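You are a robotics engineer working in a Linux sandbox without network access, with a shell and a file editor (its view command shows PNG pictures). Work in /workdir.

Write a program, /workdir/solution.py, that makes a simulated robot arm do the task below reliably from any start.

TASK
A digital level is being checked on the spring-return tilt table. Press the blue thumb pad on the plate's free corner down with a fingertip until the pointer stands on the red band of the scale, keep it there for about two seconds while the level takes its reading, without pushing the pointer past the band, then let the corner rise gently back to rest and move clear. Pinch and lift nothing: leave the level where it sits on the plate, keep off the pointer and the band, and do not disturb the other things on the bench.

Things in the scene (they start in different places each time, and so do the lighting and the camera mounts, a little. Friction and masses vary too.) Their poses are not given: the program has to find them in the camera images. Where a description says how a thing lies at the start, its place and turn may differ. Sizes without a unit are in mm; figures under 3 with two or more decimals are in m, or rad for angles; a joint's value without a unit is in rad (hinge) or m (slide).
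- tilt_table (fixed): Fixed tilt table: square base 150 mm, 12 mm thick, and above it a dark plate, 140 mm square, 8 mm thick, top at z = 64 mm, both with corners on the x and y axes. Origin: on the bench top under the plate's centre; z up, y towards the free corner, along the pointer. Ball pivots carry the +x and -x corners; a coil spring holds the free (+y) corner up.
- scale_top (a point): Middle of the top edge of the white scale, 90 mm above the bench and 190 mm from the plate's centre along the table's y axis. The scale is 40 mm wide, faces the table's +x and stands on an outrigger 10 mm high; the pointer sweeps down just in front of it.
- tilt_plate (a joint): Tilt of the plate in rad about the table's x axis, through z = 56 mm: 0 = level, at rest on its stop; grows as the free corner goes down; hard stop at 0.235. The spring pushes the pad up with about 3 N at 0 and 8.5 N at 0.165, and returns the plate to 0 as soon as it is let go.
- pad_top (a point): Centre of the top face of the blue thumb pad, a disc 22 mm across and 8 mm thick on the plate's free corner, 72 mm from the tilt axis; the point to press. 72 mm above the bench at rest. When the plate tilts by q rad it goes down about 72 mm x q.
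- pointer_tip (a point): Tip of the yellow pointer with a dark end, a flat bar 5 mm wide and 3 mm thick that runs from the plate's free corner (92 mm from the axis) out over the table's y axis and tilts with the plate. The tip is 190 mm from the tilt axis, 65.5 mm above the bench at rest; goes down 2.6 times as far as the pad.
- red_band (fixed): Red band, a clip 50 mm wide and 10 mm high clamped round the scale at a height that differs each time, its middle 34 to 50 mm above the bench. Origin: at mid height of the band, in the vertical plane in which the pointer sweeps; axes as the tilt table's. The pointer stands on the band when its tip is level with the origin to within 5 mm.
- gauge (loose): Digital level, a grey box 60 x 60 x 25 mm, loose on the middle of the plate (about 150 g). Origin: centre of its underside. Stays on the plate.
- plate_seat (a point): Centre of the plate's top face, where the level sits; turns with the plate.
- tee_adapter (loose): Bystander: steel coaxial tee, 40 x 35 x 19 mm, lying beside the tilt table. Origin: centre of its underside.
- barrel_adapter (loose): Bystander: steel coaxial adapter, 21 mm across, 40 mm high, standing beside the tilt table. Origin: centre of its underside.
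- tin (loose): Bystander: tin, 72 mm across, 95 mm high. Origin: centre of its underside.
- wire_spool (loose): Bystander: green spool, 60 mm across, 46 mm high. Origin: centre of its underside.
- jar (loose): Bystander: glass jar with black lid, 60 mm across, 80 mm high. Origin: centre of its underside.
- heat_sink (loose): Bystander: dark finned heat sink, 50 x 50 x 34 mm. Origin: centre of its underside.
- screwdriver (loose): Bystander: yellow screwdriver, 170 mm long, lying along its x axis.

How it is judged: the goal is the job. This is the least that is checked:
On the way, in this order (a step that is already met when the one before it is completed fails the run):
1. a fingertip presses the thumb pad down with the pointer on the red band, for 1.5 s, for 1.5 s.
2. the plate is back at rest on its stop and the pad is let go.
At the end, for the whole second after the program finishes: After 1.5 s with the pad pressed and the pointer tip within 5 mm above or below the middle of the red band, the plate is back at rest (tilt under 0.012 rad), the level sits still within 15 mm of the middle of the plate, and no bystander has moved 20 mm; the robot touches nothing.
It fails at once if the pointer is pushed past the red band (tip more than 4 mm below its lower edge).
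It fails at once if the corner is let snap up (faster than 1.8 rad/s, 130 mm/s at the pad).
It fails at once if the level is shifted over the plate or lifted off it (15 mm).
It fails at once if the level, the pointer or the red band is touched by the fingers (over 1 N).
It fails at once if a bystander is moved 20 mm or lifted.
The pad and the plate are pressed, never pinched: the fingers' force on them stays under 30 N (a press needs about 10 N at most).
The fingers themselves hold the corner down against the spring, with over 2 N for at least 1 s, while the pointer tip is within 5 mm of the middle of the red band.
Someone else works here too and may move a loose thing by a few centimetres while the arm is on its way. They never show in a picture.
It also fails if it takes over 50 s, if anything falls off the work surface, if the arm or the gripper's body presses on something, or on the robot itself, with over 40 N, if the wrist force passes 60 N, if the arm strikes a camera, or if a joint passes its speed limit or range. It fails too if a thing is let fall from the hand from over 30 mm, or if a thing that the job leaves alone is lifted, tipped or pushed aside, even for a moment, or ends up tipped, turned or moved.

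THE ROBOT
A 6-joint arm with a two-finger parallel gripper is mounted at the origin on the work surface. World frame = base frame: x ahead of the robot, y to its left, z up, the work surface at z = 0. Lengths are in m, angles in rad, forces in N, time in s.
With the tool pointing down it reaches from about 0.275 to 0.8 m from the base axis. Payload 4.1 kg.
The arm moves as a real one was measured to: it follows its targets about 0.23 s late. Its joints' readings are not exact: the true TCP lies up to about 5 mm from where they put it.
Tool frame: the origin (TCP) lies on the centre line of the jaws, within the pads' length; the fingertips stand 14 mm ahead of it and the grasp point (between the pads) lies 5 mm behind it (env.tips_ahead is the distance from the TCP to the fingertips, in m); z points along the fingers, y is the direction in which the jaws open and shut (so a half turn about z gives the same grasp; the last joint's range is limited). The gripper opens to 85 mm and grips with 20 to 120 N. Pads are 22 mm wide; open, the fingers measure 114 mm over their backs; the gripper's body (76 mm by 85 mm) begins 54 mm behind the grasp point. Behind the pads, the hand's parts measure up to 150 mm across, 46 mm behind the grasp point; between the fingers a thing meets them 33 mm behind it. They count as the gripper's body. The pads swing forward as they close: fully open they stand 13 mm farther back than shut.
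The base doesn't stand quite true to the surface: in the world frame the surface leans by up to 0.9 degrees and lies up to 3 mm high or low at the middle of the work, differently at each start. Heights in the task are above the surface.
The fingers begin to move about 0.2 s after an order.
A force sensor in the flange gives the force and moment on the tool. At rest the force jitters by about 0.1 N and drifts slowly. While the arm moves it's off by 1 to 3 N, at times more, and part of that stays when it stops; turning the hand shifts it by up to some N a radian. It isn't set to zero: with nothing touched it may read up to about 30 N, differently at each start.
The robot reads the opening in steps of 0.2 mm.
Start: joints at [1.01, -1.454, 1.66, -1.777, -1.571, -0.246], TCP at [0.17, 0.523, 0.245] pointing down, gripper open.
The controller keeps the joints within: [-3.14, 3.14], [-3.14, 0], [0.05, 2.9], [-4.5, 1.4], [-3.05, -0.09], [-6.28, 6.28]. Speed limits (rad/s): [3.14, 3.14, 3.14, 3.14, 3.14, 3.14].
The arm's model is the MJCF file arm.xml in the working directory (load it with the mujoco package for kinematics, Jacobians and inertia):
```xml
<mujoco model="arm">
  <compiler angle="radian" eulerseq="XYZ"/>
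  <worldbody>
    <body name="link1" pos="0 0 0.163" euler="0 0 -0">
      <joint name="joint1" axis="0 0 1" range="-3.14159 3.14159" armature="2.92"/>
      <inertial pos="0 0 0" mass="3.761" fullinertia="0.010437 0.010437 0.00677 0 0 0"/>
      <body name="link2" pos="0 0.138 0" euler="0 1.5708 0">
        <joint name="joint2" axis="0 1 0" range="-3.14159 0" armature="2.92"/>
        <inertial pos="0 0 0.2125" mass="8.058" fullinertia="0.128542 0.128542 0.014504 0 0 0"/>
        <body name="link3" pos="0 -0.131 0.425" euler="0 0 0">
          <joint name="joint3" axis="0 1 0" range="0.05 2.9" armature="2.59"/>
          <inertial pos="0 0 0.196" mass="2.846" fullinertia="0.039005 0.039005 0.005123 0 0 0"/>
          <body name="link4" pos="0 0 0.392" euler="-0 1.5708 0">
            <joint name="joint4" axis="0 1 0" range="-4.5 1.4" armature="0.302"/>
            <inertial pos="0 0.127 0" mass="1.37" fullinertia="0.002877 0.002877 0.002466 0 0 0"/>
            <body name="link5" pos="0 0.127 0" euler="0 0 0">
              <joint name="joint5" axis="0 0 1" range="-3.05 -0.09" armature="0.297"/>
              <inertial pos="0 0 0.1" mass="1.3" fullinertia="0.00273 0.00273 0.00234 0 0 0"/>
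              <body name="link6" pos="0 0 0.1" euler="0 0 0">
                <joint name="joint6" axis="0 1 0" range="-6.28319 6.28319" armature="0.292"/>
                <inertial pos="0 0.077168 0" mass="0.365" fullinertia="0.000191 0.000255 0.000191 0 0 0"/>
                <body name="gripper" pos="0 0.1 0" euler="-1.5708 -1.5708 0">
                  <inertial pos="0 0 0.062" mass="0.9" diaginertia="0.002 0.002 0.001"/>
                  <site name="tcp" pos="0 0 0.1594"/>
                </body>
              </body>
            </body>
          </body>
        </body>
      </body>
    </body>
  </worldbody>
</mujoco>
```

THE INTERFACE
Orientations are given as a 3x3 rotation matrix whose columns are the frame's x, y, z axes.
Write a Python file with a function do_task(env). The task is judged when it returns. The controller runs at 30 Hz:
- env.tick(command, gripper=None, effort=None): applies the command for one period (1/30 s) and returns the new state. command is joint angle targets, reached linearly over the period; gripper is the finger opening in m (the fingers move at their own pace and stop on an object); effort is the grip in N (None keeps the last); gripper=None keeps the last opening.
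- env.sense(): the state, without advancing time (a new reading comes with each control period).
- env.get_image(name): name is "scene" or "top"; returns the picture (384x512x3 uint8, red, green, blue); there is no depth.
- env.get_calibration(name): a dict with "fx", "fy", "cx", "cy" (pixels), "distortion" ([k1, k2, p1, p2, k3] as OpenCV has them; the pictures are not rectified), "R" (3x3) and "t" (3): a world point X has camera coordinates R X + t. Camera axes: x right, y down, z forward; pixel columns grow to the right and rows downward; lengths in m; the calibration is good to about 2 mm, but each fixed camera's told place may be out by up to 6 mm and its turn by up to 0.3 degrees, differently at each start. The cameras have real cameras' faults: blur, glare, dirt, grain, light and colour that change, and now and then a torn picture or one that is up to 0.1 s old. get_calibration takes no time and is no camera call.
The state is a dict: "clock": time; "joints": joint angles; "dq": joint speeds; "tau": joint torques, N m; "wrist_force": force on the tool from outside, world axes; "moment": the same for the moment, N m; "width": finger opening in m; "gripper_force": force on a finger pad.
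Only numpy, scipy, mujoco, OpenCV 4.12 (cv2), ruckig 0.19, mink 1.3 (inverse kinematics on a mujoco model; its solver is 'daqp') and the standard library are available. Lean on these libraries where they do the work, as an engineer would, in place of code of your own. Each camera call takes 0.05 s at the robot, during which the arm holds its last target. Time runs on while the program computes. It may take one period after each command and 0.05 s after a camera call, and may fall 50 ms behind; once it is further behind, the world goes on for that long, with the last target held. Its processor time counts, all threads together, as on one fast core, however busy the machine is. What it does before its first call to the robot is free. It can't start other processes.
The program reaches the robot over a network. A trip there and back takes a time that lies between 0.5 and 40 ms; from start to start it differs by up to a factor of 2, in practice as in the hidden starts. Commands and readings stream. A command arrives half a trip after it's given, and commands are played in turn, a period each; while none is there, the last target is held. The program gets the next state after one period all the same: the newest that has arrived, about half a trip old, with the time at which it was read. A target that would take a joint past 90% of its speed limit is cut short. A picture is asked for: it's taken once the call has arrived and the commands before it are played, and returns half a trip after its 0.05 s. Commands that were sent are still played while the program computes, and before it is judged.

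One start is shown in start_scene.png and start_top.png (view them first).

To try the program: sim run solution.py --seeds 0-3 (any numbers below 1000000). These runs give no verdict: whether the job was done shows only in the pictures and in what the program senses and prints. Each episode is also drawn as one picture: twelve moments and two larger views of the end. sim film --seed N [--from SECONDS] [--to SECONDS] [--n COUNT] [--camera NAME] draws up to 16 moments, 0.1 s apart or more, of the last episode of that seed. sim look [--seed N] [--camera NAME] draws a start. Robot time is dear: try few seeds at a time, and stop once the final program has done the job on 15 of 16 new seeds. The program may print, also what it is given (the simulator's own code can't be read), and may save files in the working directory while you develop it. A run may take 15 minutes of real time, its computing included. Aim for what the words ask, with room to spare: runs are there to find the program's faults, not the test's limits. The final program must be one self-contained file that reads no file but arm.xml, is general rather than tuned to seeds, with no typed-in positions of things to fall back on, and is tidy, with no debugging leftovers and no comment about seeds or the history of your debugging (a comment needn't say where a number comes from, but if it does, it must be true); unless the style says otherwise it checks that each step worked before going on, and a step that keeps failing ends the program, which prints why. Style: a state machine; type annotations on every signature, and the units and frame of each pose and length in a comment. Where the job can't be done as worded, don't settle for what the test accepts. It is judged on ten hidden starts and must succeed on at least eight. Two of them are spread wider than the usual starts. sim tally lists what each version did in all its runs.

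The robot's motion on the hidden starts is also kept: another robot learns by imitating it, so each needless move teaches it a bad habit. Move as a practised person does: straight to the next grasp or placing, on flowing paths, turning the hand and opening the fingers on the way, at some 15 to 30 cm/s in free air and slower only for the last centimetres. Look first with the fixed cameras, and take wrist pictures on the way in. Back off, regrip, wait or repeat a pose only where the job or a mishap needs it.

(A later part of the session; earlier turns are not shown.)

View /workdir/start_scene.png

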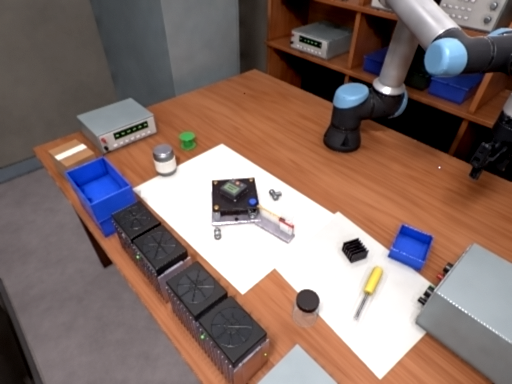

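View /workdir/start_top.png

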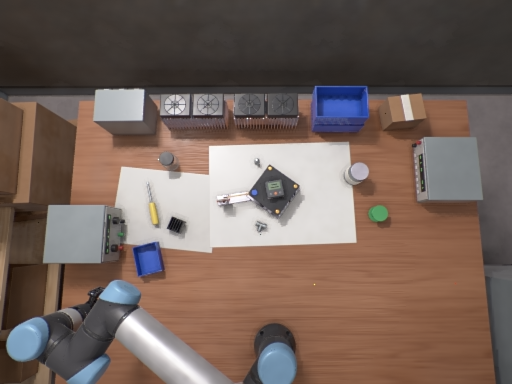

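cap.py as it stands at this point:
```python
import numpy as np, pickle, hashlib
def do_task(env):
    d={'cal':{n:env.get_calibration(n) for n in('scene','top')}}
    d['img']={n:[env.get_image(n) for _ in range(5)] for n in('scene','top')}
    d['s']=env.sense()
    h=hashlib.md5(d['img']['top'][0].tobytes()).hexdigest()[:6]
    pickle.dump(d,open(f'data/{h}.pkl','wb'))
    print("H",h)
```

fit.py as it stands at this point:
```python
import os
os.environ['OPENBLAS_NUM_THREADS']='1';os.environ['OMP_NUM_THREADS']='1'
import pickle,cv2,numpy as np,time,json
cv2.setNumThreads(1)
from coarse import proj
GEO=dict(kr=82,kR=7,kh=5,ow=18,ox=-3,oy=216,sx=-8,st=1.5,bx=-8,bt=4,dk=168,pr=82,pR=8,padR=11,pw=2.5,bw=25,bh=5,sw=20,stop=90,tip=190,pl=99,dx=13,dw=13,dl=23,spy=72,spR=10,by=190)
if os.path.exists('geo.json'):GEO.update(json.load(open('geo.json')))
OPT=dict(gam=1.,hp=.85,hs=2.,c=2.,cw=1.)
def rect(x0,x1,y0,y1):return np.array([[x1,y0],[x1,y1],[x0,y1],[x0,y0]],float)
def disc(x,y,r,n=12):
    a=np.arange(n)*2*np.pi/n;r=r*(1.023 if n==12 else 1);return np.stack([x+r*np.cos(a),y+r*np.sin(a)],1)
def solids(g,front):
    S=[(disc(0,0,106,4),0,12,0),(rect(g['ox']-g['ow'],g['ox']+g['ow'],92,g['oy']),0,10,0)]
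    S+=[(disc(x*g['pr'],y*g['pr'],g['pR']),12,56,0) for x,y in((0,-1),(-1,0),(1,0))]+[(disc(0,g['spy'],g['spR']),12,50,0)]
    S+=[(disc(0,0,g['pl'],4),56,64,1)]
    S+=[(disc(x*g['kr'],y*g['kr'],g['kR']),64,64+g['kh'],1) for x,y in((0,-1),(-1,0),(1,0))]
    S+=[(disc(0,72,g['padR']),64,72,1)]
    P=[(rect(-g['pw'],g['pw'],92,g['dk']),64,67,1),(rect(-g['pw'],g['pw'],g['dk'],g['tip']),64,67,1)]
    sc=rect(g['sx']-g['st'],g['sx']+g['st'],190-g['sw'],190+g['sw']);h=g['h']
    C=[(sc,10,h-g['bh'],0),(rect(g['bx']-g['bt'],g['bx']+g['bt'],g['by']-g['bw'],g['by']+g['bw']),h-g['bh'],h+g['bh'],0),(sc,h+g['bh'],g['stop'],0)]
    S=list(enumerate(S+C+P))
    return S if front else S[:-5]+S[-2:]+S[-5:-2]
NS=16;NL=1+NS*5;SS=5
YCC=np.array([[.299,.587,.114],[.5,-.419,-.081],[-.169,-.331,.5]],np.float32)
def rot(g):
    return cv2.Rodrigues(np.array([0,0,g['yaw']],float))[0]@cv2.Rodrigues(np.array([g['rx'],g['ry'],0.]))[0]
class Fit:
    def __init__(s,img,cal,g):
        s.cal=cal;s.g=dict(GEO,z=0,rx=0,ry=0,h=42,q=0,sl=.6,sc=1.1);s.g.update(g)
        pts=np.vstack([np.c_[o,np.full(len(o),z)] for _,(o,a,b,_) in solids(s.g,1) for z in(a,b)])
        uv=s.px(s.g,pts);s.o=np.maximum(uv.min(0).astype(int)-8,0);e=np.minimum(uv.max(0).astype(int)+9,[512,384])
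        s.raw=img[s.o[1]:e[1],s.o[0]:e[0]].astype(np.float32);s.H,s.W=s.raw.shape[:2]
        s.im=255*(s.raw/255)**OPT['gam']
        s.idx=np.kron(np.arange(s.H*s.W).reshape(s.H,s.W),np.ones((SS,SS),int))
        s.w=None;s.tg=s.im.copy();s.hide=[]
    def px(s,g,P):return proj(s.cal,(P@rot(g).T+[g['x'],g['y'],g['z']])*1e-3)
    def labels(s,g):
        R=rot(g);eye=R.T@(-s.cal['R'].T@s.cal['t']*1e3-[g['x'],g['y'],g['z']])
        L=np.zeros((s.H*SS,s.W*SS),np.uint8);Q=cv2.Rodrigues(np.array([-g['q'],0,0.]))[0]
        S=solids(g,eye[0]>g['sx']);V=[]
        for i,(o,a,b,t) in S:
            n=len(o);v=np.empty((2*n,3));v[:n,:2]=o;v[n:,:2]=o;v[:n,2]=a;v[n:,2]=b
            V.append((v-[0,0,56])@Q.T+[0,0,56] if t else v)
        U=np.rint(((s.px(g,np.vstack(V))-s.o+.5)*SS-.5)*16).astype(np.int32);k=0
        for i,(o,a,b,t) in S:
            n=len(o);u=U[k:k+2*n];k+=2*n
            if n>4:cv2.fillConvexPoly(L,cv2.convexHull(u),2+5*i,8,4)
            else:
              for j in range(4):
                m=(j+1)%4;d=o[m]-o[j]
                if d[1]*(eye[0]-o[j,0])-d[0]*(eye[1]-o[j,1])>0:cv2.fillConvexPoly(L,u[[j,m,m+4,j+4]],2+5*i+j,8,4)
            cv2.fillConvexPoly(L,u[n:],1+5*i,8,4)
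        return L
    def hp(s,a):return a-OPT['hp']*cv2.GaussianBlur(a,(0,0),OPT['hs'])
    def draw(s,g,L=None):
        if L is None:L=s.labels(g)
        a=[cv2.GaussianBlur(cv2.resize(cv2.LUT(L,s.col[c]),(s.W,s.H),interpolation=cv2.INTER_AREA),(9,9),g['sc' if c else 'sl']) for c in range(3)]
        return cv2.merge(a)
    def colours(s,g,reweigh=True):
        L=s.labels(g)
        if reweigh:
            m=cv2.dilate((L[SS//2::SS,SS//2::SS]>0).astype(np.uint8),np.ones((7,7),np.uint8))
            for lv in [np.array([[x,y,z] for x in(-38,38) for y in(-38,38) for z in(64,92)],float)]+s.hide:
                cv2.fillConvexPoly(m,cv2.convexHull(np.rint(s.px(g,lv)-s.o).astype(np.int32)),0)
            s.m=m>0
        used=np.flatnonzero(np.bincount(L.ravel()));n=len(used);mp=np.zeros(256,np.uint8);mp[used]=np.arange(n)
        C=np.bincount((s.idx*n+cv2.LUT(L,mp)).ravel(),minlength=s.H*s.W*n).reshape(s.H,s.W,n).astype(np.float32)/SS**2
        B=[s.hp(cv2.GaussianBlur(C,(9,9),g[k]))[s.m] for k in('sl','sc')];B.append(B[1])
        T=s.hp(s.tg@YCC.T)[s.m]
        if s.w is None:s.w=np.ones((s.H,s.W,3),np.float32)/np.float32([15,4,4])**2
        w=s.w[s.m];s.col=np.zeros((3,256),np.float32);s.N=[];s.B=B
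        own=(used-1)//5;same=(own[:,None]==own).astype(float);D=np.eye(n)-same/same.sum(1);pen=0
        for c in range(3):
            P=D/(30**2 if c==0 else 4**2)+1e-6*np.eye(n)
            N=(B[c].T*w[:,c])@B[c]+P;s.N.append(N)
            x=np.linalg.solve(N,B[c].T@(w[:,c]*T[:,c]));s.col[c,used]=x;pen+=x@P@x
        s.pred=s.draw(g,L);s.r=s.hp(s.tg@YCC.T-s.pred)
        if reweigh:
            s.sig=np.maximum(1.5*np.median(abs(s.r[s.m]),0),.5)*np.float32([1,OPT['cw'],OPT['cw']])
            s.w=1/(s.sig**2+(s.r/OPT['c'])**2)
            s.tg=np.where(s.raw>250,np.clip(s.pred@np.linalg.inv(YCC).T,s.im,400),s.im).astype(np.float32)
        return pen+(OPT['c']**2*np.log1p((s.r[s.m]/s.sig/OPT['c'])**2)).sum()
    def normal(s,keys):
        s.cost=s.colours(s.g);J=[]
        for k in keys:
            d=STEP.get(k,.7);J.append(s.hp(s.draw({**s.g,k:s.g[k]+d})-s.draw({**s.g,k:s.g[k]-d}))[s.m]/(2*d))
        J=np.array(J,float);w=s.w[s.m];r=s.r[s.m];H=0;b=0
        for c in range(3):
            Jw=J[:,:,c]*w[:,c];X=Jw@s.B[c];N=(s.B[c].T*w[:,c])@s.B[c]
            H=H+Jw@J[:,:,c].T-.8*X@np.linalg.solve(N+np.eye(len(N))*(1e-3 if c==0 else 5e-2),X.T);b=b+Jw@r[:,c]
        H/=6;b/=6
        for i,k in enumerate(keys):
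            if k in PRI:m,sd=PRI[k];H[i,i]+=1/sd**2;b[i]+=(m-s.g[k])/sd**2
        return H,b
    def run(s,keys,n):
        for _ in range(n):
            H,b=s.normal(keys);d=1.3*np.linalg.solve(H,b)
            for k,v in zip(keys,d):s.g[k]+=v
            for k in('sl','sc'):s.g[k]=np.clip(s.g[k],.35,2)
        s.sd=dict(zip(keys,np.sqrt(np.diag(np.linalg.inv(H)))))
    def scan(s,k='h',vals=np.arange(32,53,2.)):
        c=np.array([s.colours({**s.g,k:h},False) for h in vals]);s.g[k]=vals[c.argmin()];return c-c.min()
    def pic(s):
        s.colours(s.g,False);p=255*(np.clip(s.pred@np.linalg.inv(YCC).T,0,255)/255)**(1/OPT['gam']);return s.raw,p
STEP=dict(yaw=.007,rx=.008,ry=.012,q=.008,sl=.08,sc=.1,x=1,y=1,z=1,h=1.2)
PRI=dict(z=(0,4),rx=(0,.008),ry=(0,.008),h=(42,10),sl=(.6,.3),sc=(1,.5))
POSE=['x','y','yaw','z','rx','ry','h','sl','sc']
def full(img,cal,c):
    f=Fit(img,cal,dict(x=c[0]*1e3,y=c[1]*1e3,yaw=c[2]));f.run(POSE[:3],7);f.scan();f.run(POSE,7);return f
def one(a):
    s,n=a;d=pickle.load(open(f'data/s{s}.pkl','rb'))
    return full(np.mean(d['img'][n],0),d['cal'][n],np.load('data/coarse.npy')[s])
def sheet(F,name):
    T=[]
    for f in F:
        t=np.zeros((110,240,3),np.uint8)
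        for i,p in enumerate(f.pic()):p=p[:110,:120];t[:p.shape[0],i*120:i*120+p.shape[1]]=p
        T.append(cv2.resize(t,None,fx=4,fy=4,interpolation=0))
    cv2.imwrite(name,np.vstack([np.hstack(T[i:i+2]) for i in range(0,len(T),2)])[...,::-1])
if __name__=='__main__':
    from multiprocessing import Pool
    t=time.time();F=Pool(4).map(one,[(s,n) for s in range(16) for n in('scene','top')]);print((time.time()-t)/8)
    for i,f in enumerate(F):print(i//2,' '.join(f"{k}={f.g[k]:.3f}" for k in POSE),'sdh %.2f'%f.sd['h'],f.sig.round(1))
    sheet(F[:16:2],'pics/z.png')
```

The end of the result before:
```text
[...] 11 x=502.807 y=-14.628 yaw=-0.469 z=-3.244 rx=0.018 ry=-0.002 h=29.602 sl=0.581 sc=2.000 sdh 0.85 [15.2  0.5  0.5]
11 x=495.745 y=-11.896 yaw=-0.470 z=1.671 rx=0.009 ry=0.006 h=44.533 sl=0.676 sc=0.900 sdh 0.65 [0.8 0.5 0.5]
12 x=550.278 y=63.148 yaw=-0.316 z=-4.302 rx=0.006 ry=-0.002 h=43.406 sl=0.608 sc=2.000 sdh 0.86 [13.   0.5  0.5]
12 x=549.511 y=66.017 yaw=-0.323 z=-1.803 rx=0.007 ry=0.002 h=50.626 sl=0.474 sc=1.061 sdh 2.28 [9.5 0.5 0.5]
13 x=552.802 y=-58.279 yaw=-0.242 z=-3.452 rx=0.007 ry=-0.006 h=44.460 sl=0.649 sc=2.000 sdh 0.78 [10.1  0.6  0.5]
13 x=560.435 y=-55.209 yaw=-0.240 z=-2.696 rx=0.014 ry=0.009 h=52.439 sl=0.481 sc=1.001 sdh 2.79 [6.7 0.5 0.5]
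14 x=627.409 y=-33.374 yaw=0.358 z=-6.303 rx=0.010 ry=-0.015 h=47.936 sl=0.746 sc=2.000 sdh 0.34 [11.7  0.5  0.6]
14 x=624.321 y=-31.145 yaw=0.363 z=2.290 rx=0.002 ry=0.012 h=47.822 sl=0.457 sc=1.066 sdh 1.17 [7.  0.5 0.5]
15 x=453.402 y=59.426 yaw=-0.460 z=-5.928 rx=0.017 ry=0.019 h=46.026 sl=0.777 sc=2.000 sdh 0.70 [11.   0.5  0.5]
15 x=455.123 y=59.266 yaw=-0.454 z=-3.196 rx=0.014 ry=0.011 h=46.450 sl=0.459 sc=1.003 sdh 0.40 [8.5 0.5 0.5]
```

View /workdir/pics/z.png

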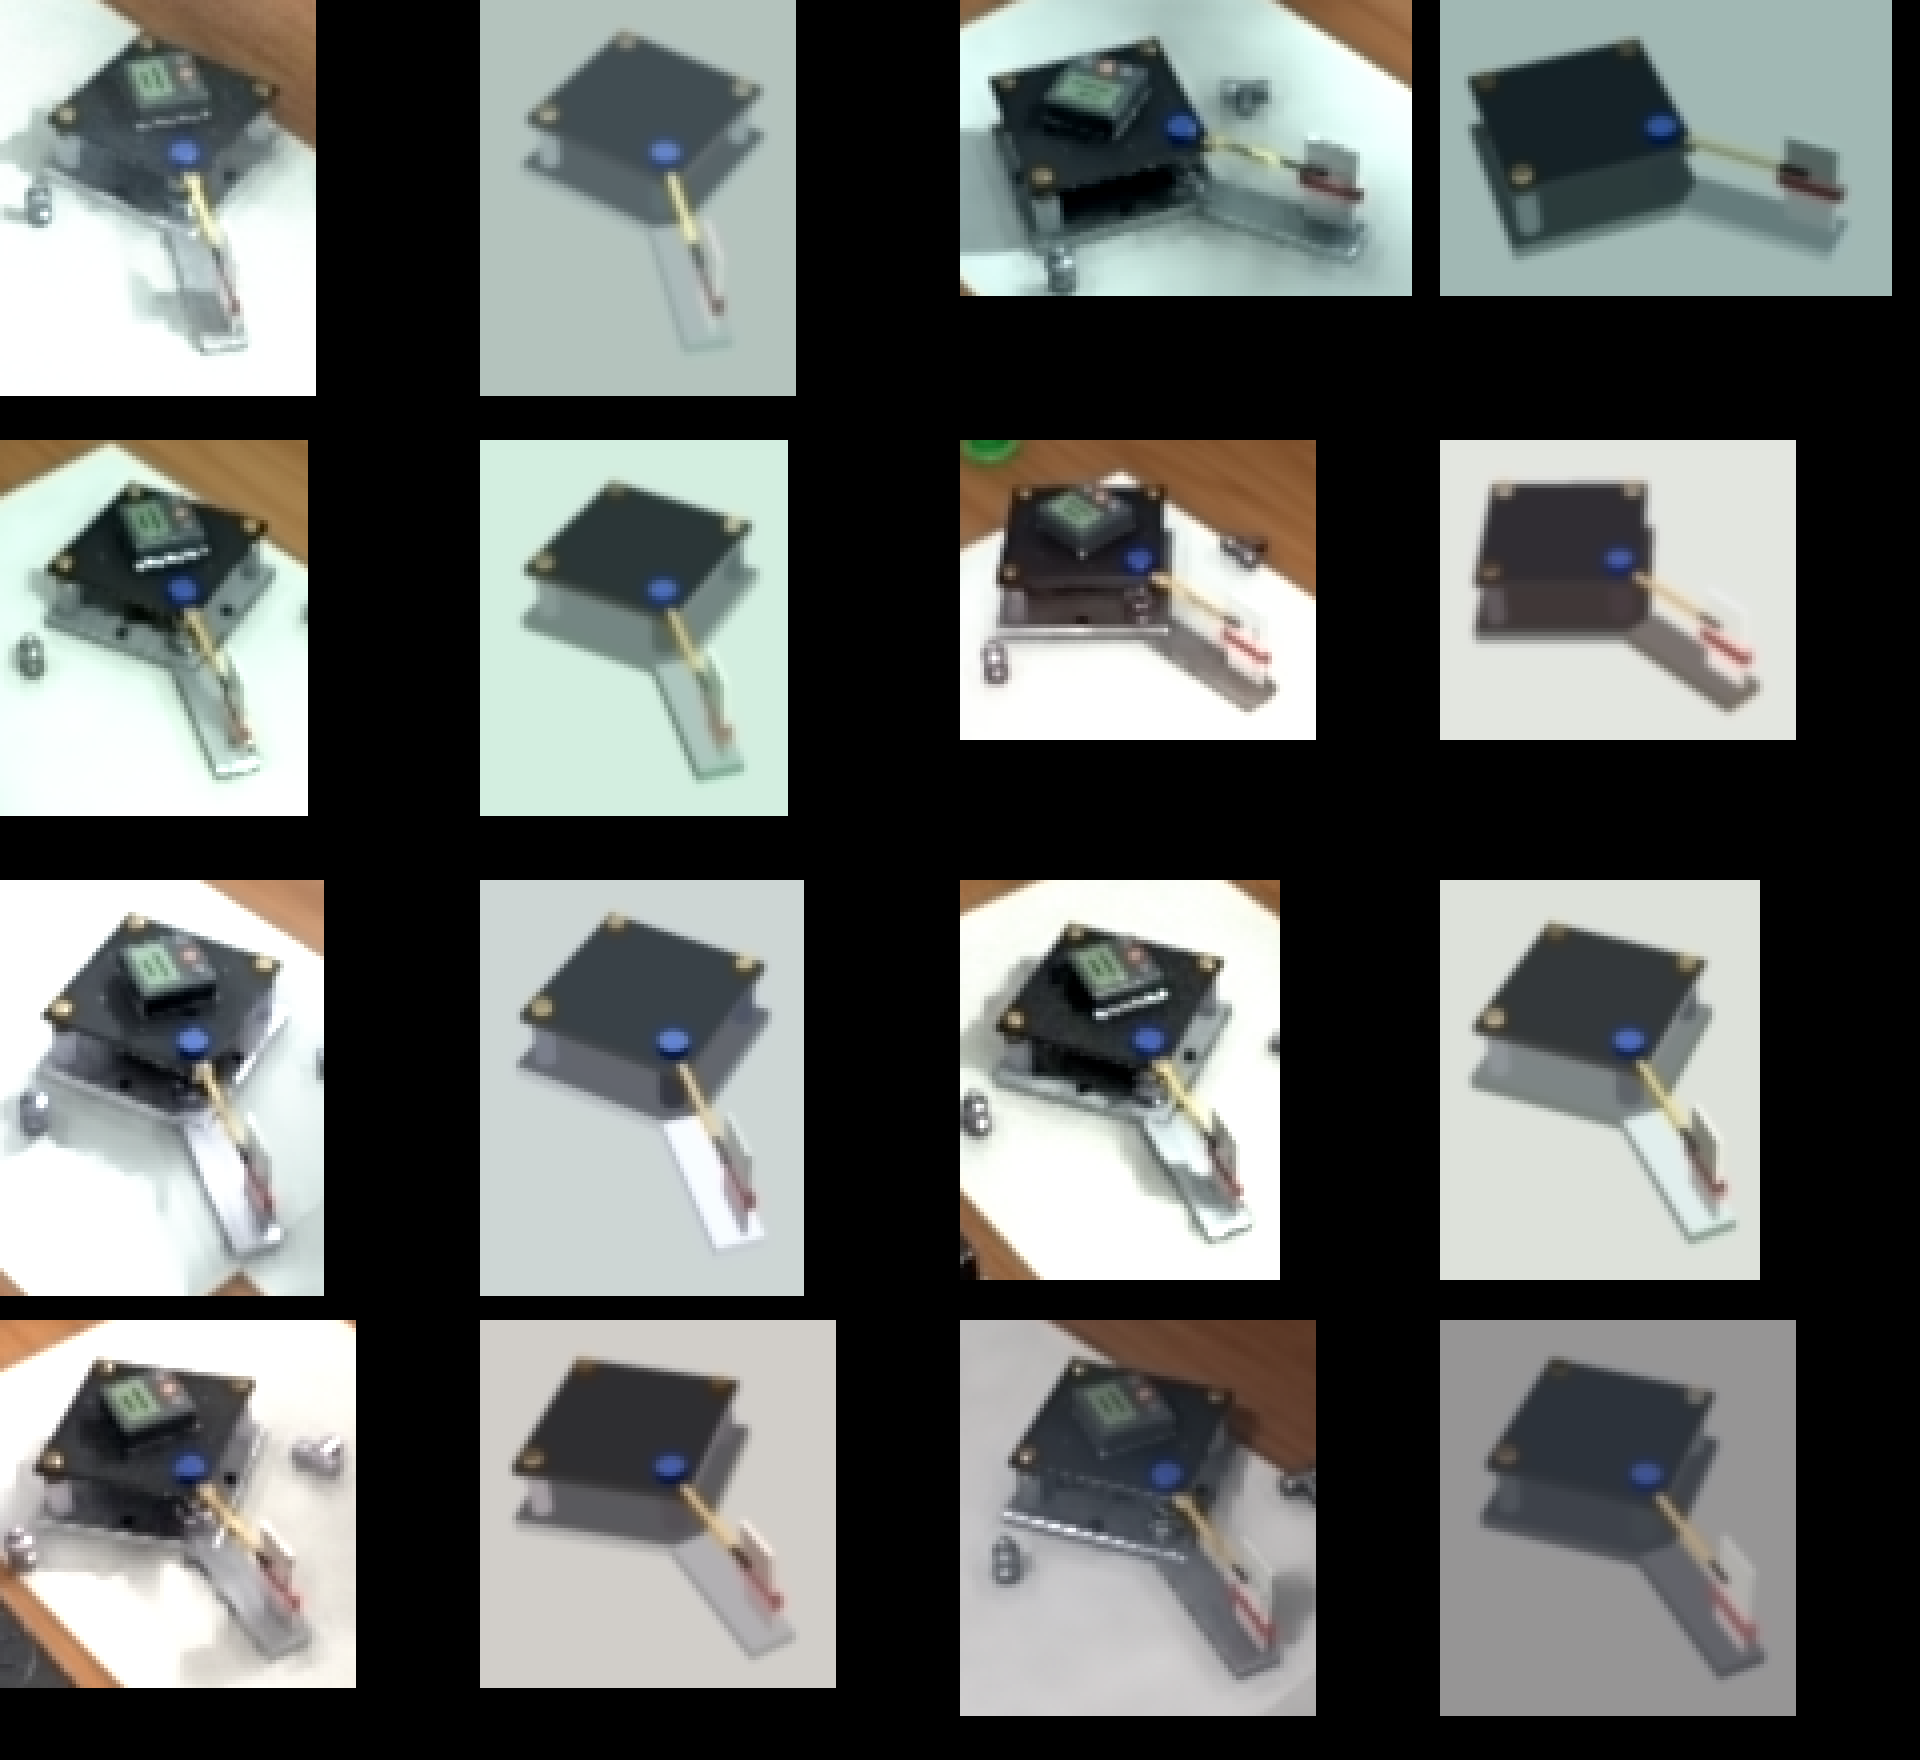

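```bash
cd /workdir; for s in $(seq 0 15); do p=$(sim film --seed $s --n 2 | awk '{print $2}'); mv $p data/film$s.png; done
python - <<'E'
import re
t=open('fit.py').read()
t=t.replace("s.sig=np.maximum(1.5*np.median(abs(s.r[s.m]),0),.5)*np.float32([1,OPT['cw'],OPT['cw']])","s.sig=max(1.5*np.median(abs(s.r[s.m][:,0])),1.5)*np.float32([1,OPT['cw'],OPT['cw']])").replace("cw=1.","cw=.2")
t=t.replace("""    return full(np.mean""","""    if n=='film':
        im=cv2.imread(f'data/film{s}.png')[...,::-1].astype(float);im=(im[:,:600]+im[:,600:])/2;c=dict(d['cal']['scene']);k=600/512
        c.update(fx=c['fx']*k,fy=c['fy']*k,cx=299.5,cy=224.5)
        return full(im,c,np.load('data/coarse.npy')[s])
    return full(np.mean""").replace("[512,384]","img.shape[1::-1]")
open('fit.py','w').write(t)
E
cat > learn.py <<'E'
from fit import *
from multiprocessing import Pool
K=['kr','kR','kh','ow','ox','oy','sx','st','bx','bt','dk','pr','pR','spy','spR']
import sys
K+=sys.argv[1:]
def step(a):
    f,geo=a;f.g.update(geo);f.run(POSE,1);H,b=f.normal(POSE+K);n=len(POSE);A=np.linalg.solve(H[:n,:n],np.c_[H[:n,n:],b[:n]])
    return f,H[n:,n:]-H[n:,:n]@A[:,:-1],b[n:]-H[n:,:n]@A[:,-1]
p=Pool(4);F=p.map(one,[(s,n) for s in range(16) for n in('scene','film','top')]);geo={k:GEO[k] for k in K}
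for it in range(16):
    R=p.map(step,[(f,geo) for f in F]);F=[r[0] for r in R];d=np.linalg.solve(sum(r[1] for r in R)+np.eye(len(K)),sum(r[2] for r in R))
    for k,v in zip(K,d):geo[k]=round(geo[k]+float(np.clip(1.5*v,-1.5,1.5)),2)
    if it%5==0:print(geo)
if len(sys.argv)==1:json.dump(geo,open('geo.json','w'))
for s in range(16):print(s,' | '.join(' '.join(f"{f.g[k]*(1000 if k in('yaw','rx','ry') else 1):6.1f}" for k in POSE[:7])+' %.1f %.1f'%(f.g['sl'],f.g['sc']) for f in F[3*s:3*s+3]))
sheet(F[1::3][8:],'pics/z.png')
E
python learn.py; python learn.py padR pw bw bh sw stop tip pl by | head -4
```

View /workdir/pics/z.png

```text
{'kr': 82.11, 'kR': 6.58, 'kh': 4.68, 'ow': 18.26, 'ox': -1.5, 'oy': 217.43, 'sx': -7.57, 'st': 1.4, 'bx': -7.75, 'bt': 3.25, 'dk': 169.5, 'pr': 81.78, 'pR': 8.04, 'spy': 70.5, 'spR': 11.13}
{'kr': 82.25, 'kR': 6.34, 'kh': 3.7, 'ow': 18.13, 'ox': 0.54, 'oy': 219.1, 'sx': -7.64, 'st': 1.34, 'bx': -7.95, 'bt': 2.08, 'dk': 172.48, 'pr': 81.93, 'pR': 7.97, 'spy': 66.27, 'spR': 16.07}
{'kr': 82.37, 'kR': 6.31, 'kh': 3.51, 'ow': 18.22, 'ox': 0.63, 'oy': 219.51, 'sx': -7.65, 'st': 1.47, 'bx': -7.96, 'bt': 2.03, 'dk': 172.72, 'pr': 82.06, 'pR': 8.0, 'spy': 63.27, 'spR': 19.19}
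{'kr': 82.41, 'kR': 6.36, 'kh': 3.44, 'ow': 17.98, 'ox': 0.85, 'oy': 219.61, 'sx': -7.9, 'st': 1.59, 'bx': -8.04, 'bt': 2.03, 'dk': 172.81, 'pr': 82.07, 'pR': 7.93, 'spy': 59.96, 'spR': 21.62}
0  451.7  -23.2 -489.8   -2.4    8.4    5.5   42.0 0.7 2.0 |  441.7  -35.6 -490.6  -17.2    7.6   -0.3   43.0 1.0 2.0 |  468.1  -16.3 -488.4   -6.0   -7.7   15.9   49.6 0.5 1.1
1  611.0  -76.5  451.9  -13.7   10.1   -5.6   47.4 0.7 2.0 |  600.4  -87.7  449.9  -27.7   13.0   -5.0   47.5 0.8 2.0 |  608.2  -63.3  447.5  -11.1   10.5   21.1   52.5 0.5 1.1
2  480.4  -87.4 -406.1  -16.6   15.7    5.8   36.4 0.7 2.0 |  474.7  -93.2 -410.6  -25.6   28.3    5.6   35.1 0.8 2.0 |  493.8  -86.5 -412.5   -7.0   -1.3   14.2   44.1 0.5 1.1
3  502.9 -191.0   88.7   -9.7    5.4  -13.0   40.2 0.7 2.0 |  492.2 -203.9   86.5  -23.9   -0.7  -16.9   40.8 0.9 2.0 |  503.4 -189.1   81.9   -3.6   20.6    6.8   46.2 0.5 1.0
4  515.7   42.4 -415.3   -9.5   -2.0    3.4   45.2 0.6 2.0 |  513.6   41.1 -420.7  -12.0   13.1    6.8   45.9 0.8 2.0 |  523.9   53.1 -424.0   -7.4   -2.2   14.8   49.6 0.5 1.1
5  581.2  -81.6 -205.1   -8.3    9.9   -1.6   39.8 0.7 2.0 |  570.9  -93.7 -208.2  -23.3   12.4   -2.1   40.5 0.8 2.0 |  580.3  -74.8 -224.2   -8.6   -3.2   14.8   43.1 0.5 1.1
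6  621.1 -107.1 -122.6   -8.0    8.3   -3.9   43.6 0.7 2.0 |  613.5 -114.0 -123.8  -17.8   15.6   -2.3   43.9 0.8 2.0 |  618.6 -102.0 -124.2   -3.2    1.5   18.3   49.3 0.5 1.1
7  454.8   10.8 -275.0   -7.3   19.7    6.2   32.4 0.6 2.0 |  445.1   -0.5 -275.9  -20.9   22.7    2.9   31.8 0.8 2.0 |  462.1   11.4 -274.6   -9.3   -2.7   28.3   45.2 0.5 1.1
8  514.7  -45.3  280.6   -3.8   -4.8  -28.7   32.8 0.5 0.6 |  514.4  -49.6  293.5  -15.6   -3.1   -3.9   41.3 0.8 2.0 |  521.1  -37.6  284.9   -4.3   21.6    3.7   45.0 0.5 1.1
9  603.8 -153.4  287.2  -11.6    1.7    0.4   47.2 0.7 1.4 |  594.7 -163.5  284.4  -23.3    4.9   -3.9   47.5 0.8 2.0 |  617.7 -148.5  272.5  -10.0    1.2   10.8   47.4 0.4 1.1
10  627.0 -199.6 -353.2   -6.7   10.2   -4.0   44.2 0.7 2.0 |  622.0 -202.3 -354.8  -13.4   20.5   -4.7   45.3 0.9 2.0 |  627.3 -201.4 -359.0   -8.1  -16.8   10.3   52.7 0.5 1.0
11  500.1  -19.0 -469.5   -7.4   13.8   -8.9   30.8 0.6 2.0 |  490.5  -29.8 -472.4  -20.4   16.7   -4.9   32.0 0.8 2.0 |  493.2  -10.5 -463.4    1.6    6.3   56.8   50.6 0.5 0.5
12  547.2   59.4 -323.5   -8.9    5.0  -10.2   45.5 0.6 2.0 |  540.2   50.4 -323.9  -19.5   13.3  -13.9   44.3 0.8 2.0 |  549.5   67.3 -321.5   -8.1   18.0   22.1   48.3 0.4 1.1
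13  547.1  -66.2 -232.9  -11.0    4.9    1.3   42.8 0.6 2.0 |  537.2  -76.4 -236.4  -23.5    5.4    0.1   43.7 0.8 2.0 |  560.2  -56.5 -242.3   -4.5   -5.7   15.0   48.4 0.5 1.1
14  624.0  -37.9  360.7  -10.9   10.9  -10.0   45.3 0.7 2.0 |  616.2  -46.6  355.3  -21.1   13.9  -11.0   45.7 0.9 2.0 |  626.5  -32.1  361.7   -7.6   -5.1   12.9   50.3 0.4 1.1
15  449.6   55.3 -458.9  -12.2   20.5    9.7   44.8 0.7 2.0 |  440.4   44.5 -456.9  -26.0   25.3    5.4   43.5 0.9 2.0 |  454.0   60.1 -451.4  -10.3   12.4   36.7   54.5 0.4 1.1
{'kr': 82.17, 'kR': 6.42, 'kh': 3.03, 'ow': 18.02, 'ox': 0.77, 'oy': 219.17, 'sx': -7.84, 'st': 1.58, 'bx': -7.76, 'bt': 2.2, 'dk': 172.64, 'pr': 81.79, 'pR': 7.92, 'spy': 59.27, 'spR': 22.02, 'padR': 10.87, 'pw': 2.69, 'bw': 24.67, 'bh': 4.54, 'sw': 19.61, 'stop': 88.72, 'tip': 189.66, 'pl': 98.03, 'by': 190.48}
{'kr': 82.05, 'kR': 6.45, 'kh': 2.38, 'ow': 18.07, 'ox': 0.67, 'oy': 218.76, 'sx': -7.62, 'st': 1.57, 'bx': -7.58, 'bt': 1.98, 'dk': 172.33, 'pr': 81.62, 'pR': 7.94, 'spy': 56.34, 'spR': 24.94, 'padR': 10.83, 'pw': 3.0, 'bw': 24.53, 'bh': 4.32, 'sw': 18.91, 'stop': 87.92, 'tip': 189.34, 'pl': 97.39, 'by': 190.56}
{'kr': 81.96, 'kR': 6.44, 'kh': 2.32, 'ow': 18.08, 'ox': 0.7, 'oy': 218.71, 'sx': -7.63, 'st': 1.62, 'bx': -7.53, 'bt': 1.92, 'dk': 172.44, 'pr': 81.65, 'pR': 7.92, 'spy': 53.61, 'spR': 27.56, 'padR': 10.93, 'pw': 3.08, 'bw': 24.53, 'bh': 4.37, 'sw': 18.78, 'stop': 87.91, 'tip': 189.34, 'pl': 97.34, 'by': 190.54}
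{'kr': 81.96, 'kR': 6.47, 'kh': 2.43, 'ow': 18.04, 'ox': 0.64, 'oy': 218.72, 'sx': -7.71, 'st': 1.65, 'bx': -7.64, 'bt': 1.98, 'dk': 172.4, 'pr': 81.64, 'pR': 7.88, 'spy': 51.0, 'spR': 29.83, 'padR': 10.92, 'pw': 3.06, 'bw': 24.52, 'bh': 4.4, 'sw': 18.9, 'stop': 87.92, 'tip': 188.98, 'pl': 97.36, 'by': 190.39}
```

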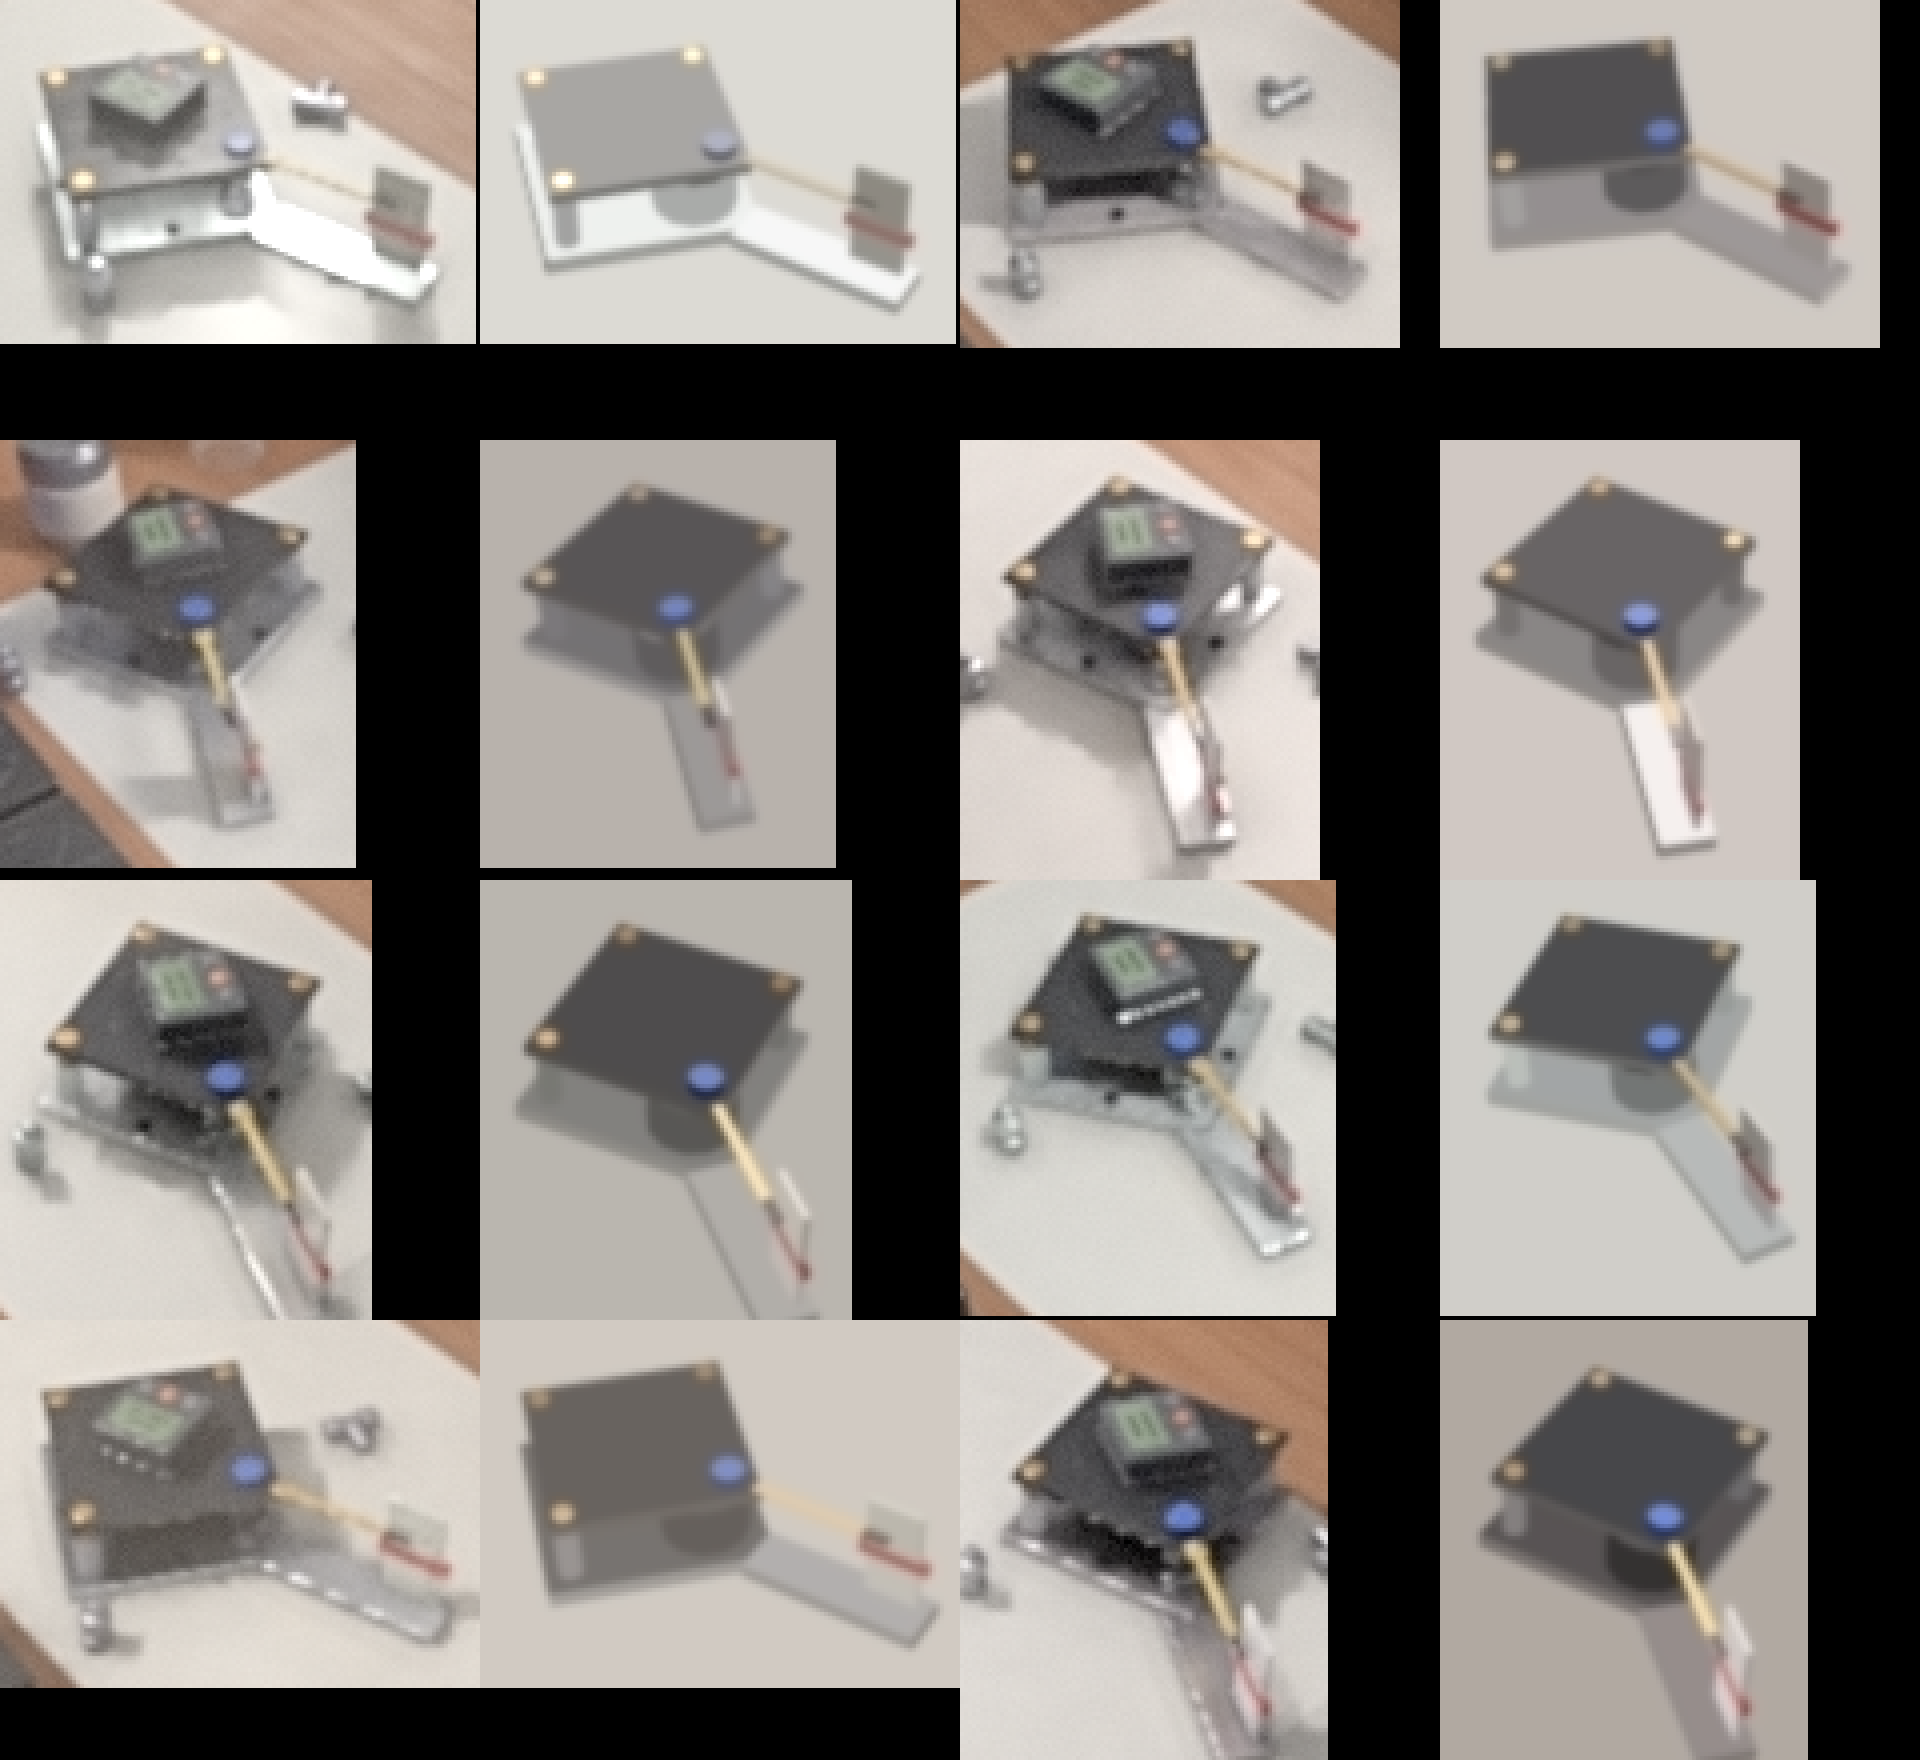

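```bash
cd /workdir; rm geo.json
sim run cap.py --seeds 16-31 | awk '/^seed/{s=$2; sub(":","",s)} /^    H/{print "mv data/"$2".pkl data/s"s".pkl"}' | sh
sed -i '0,/for s in range(16)/s//for s in range(32)/' coarse.py; python coarse.py 2>/dev/null| tail -16
python - <<'E'
t=open('fit.py').read()
t=t.replace("kr=82,kR=7,kh=5,ow=18,ox=-3,oy=216,sx=-8,st=1.5,bx=-8,bt=4,dk=168","hx=45,hR=4,sh=80,kr=82,kR=6.7,kh=3.5,ow=18,ox=0,oy=219,sx=-8,st=1.7,bx=-8,bt=2.5,dk=172")
t=t.replace("S=[(disc(0,0,106,4),0,12,0),(rect(g['ox']-g['ow'],g['ox']+g['ow'],92,g['oy']),0,10,0)]","S=[(disc(0,0,106,4),0,12,0),(rect(g['ox']-g['ow'],g['ox']+g['ow'],92,g['oy']),0,10,0)]+[(disc(x*g['hx'],g['hx'],g['hR']),12,13,0) for x in(-1,1)]")
# rasteriser outline compensation
t=t.replace("n=len(o);v=np.empty((2*n,3));","n=len(o);e=.27;a+=e;b-=e;d1=o-np.roll(o,1,0);d1/=np.linalg.norm(d1,axis=1)[:,None];d2=np.roll(d1,-1,0);o=o+e*(d2-d1)/(d1[0,0]*d2[0,1]-d1[0,1]*d2[0,0]);v=np.empty((2*n,3));")
t=t.replace("            s.w=1/(s.sig**2+(s.r/OPT['c'])**2)","            l=L[SS//2::SS,SS//2::SS];low=(l>0)&(l<=40)&((l<6)|(l>20));low=cv2.dilate(low.astype(np.uint8),np.ones((3,3),np.uint8))\n            s.w=1/(s.sig**2+(s.r/OPT['c'])**2)*np.where(low,OPT['low'],1).astype(np.float32)[...,None]")
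t=t.replace("OPT=dict(","OPT=dict(low=.15,").replace(".35,2)",".35,3)").replace("(9,9)","(11,11)")
t=t.replace("z=(0,4),rx=(0,.008),ry=(0,.008)","z=(0,4),rx=(0,.007),ry=(0,.007)")
open('fit.py','w').write(t)
E
cat > learn.py <<'E'
from fit import *
from multiprocessing import Pool
K=['kr','kR','kh','ow','ox','oy','sx','st','bx','bt','dk','hx','hR']
import sys
OPT.update(eval('dict(%s)'%sys.argv[1]));K+=sys.argv[2:]
def step(a):
    f,geo=a;f.g.update(geo);f.run(POSE,1);H,b=f.normal(POSE+K);n=len(POSE);A=np.linalg.solve(H[:n,:n],np.c_[H[:n,n:],b[:n]])
    return f,H[n:,n:]-H[n:,:n]@A[:,:-1],b[n:]-H[n:,:n]@A[:,-1]
p=Pool(4);N=32;F=p.map(one,[(s,n) for s in range(N) for n in('scene','top')]);geo={k:GEO[k] for k in K}
for it in range(7):
    R=p.map(step,[(f,geo) for f in F]);F=[r[0] for r in R];d=np.linalg.solve(sum(r[1] for r in R)+np.eye(len(K)),sum(r[2] for r in R))
    for k,v in zip(K,d):geo[k]=round(geo[k]+float(np.clip(1.5*v,-1.5,1.5)),2)
print(OPT);print(geo)
A=np.array([[f.g[k]*(1000 if k in('yaw','rx','ry') else 1) for k in POSE] for f in F]);np.set_printoptions(precision=1,suppress=True,linewidth=200)
for a in(A[::2],A[1::2]):print('mean',a.mean(0)[3:],'sd',a.std(0)[3:])
print('diff',(A[::2]-A[1::2]).mean(0)[:6],(A[::2]-A[1::2]).std(0)[:6]);print(A[::2,6])
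E
for o in gam=1 gam=1.6 gam=2.2 gam=2.2,hp=1,hs=1.5; do python learn.py $o bw bh sw stop pl; done
```

```text
16 [ 1.079  0.616  0.002 -0.175] [0.36 0.63] 0.27990099199999996
17 [ 1.108  0.5   -0.146 -0.175] [0.33 0.66] 0.28112194499999976
18 [ 1.416  0.588 -0.086 -0.436] [0.42 0.78] 0.2668665680000002
19 [ 1.234  0.436  0.018 -0.436] [0.39 0.65] 0.28182375500000045
20 [ 1.273  0.64  -0.122  0.   ] [0.43 0.63] 0.25023239700000044
21 [ 1.177  0.464 -0.002 -0.436] [0.33 0.67] 0.27433073699999966
22 [ 1.152  0.532 -0.17   0.175] [0.39 0.61] 0.29588390099999984
23 [ 1.104  0.632 -0.066 -0.436] [0.41 0.54] 0.27688295899999993
24 [1.217 0.46  0.026 0.   ] [0.41 0.62] 0.27732278000000044
25 [ 0.957  0.596 -0.186 -0.175] [0.29 0.51] 0.3086897869999996
26 [ 1.158  0.612 -0.05   0.175] [0.45 0.63] 0.3094488670000004
27 [ 1.169  0.656  0.018 -0.175] [0.46 0.55] 0.297463704000001
28 [ 1.12   0.48   0.054 -0.436] [0.39 0.55] 0.30686142399999916
29 [ 1.245  0.516 -0.022 -0.262] [0.42 0.64] 0.29000775499999953
30 [ 1.127  0.628 -0.126  0.087] [0.38 0.57] 0.2905629550000004
31 [ 1.13  0.56 -0.19  0.  ] [0.36 0.59] 0.28361110800000056
{'low': 0.15, 'gam': 1, 'hp': 0.85, 'hs': 2.0, 'c': 2.0, 'cw': 0.2}
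{'kr': 81.94, 'kR': 6.64, 'kh': 2.46, 'ow': 18.18, 'ox': 0.35, 'oy': 218.47, 'sx': -7.85, 'st': 1.95, 'bx': -7.93, 'bt': 2.68, 'dk': 171.97, 'hx': 44.52, 'hR': 5.78, 'bw': 24.83, 'bh': 4.6, 'sw': 19.34, 'stop': 88.75, 'pl': 97.88}
mean [-4.6  5.8 -1.6 42.   0.6  2. ] sd [3.5 8.3 6.4 5.1 0.1 0.2]
mean [-1.4  0.1  5.8 45.   0.4  1.1] sd [3.2 5.5 5.7 5.2 0.  0.1]
diff [-1.9 -2.  -0.3 -3.1  5.7 -7.4] [ 6.3  4.9 12.8  4.2  8.6  5.4]
[43.3 47.2 36.5 40.7 45.2 40.9 43.7 33.  41.9 47.3 44.8 30.9 45.9 43.2 45.8 45.3 45.8 39.2 44.8 47.9 35.  40.5 46.9 38.5 47.4 49.3 44.8 30.2 47.4 38.9 38.  34.9]
{'low': 0.15, 'gam': 1.6, 'hp': 0.85, 'hs': 2.0, 'c': 2.0, 'cw': 0.2}
{'kr': 82.02, 'kR': 6.14, 'kh': 3.01, 'ow': 18.26, 'ox': 0.34, 'oy': 218.16, 'sx': -7.81, 'st': 1.98, 'bx': -7.79, 'bt': 2.71, 'dk': 171.66, 'hx': 44.3, 'hR': 5.9, 'bw': 25.07, 'bh': 5.31, 'sw': 19.26, 'stop': 88.81, 'pl': 98.24}
mean [-3.3  5.4 -1.5 42.5  0.6  1.6] sd [3.8 7.3 6.7 5.3 0.1 0.3]
mean [-1.6  1.5  5.6 44.1  0.4  1. ] sd [3.5 4.5 7.1 4.9 0.1 0.1]
diff [-1.1 -1.  -0.2 -1.7  4.  -7.2] [ 6.4  5.3 12.4  4.8  7.1  5.9]
[43.9 47.5 38.6 41.  46.3 40.6 43.8 34.2 42.  47.9 44.9 31.  46.3 44.1 45.9 46.8 44.8 39.9 46.1 47.5 34.  41.1 47.2 39.5 47.5 50.6 45.1 30.3 49.2 39.3 38.  34.8]
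{'low': 0.15, 'gam': 2.2, 'hp': 0.85, 'hs': 2.0, 'c': 2.0, 'cw': 0.2}
{'kr': 82.0, 'kR': 5.66, 'kh': 3.46, 'ow': 18.45, 'ox': 0.35, 'oy': 218.2, 'sx': -7.84, 'st': 2.02, 'bx': -7.91, 'bt': 2.96, 'dk': 171.33, 'hx': 44.34, 'hR': 5.8, 'bw': 25.3, 'bh': 5.59, 'sw': 19.3, 'stop': 88.66, 'pl': 98.57}
mean [-3.2  4.1 -0.5 42.5  0.6  1.3] sd [3.8 7.8 6.5 5.  0.1 0.5]
mean [-1.   2.   6.2 44.5  0.4  0.9] sd [3.3 5.7 7.2 5.  0.1 0.1]
diff [-0.9 -1.2  0.2 -2.2  2.1 -6.8] [ 5.9  5.6 13.5  4.9  8.7  6.3]
[43.5 47.3 39.2 40.5 45.5 39.6 43.4 34.7 41.8 47.8 44.9 30.6 47.  44.  46.2 47.  43.5 40.  45.5 46.7 35.3 40.8 47.2 40.7 47.5 50.7 44.9 33.3 50.7 39.3 37.6 34.5]
{'low': 0.15, 'gam': 2.2, 'hp': 1, 'hs': 1.5, 'c': 2.0, 'cw': 0.2}
{'kr': 82.0, 'kR': 5.61, 'kh': 3.79, 'ow': 18.24, 'ox': 0.42, 'oy': 218.12, 'sx': -7.72, 'st': 1.81, 'bx': -7.63, 'bt': 2.88, 'dk': 171.54, 'hx': 44.8, 'hR': 5.88, 'bw': 25.27, 'bh': 5.45, 'sw': 19.56, 'stop': 89.0, 'pl': 98.5}
mean [-3.1  4.3 -0.4 42.7  0.6  1. ] sd [3.9 6.9 7.3 4.9 0.1 0.4]
mean [-1.3  1.6  6.7 44.2  0.4  0.9] sd [3.4 6.1 8.  5.9 0.  0.1]
diff [-1.1 -0.8 -2.  -1.8  2.7 -7.1] [ 5.5  4.5 17.3  4.8  7.   7.9]
[43.5 48.8 41.6 41.2 44.8 38.9 41.7 34.7 42.3 48.5 44.2 30.3 44.5 44.5 46.7 46.8 42.9 42.3 44.4 46.8 34.8 46.2 47.1 39.2 47.9 50.6 44.8 37.1 49.3 39.1 38.1 33.8]
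```

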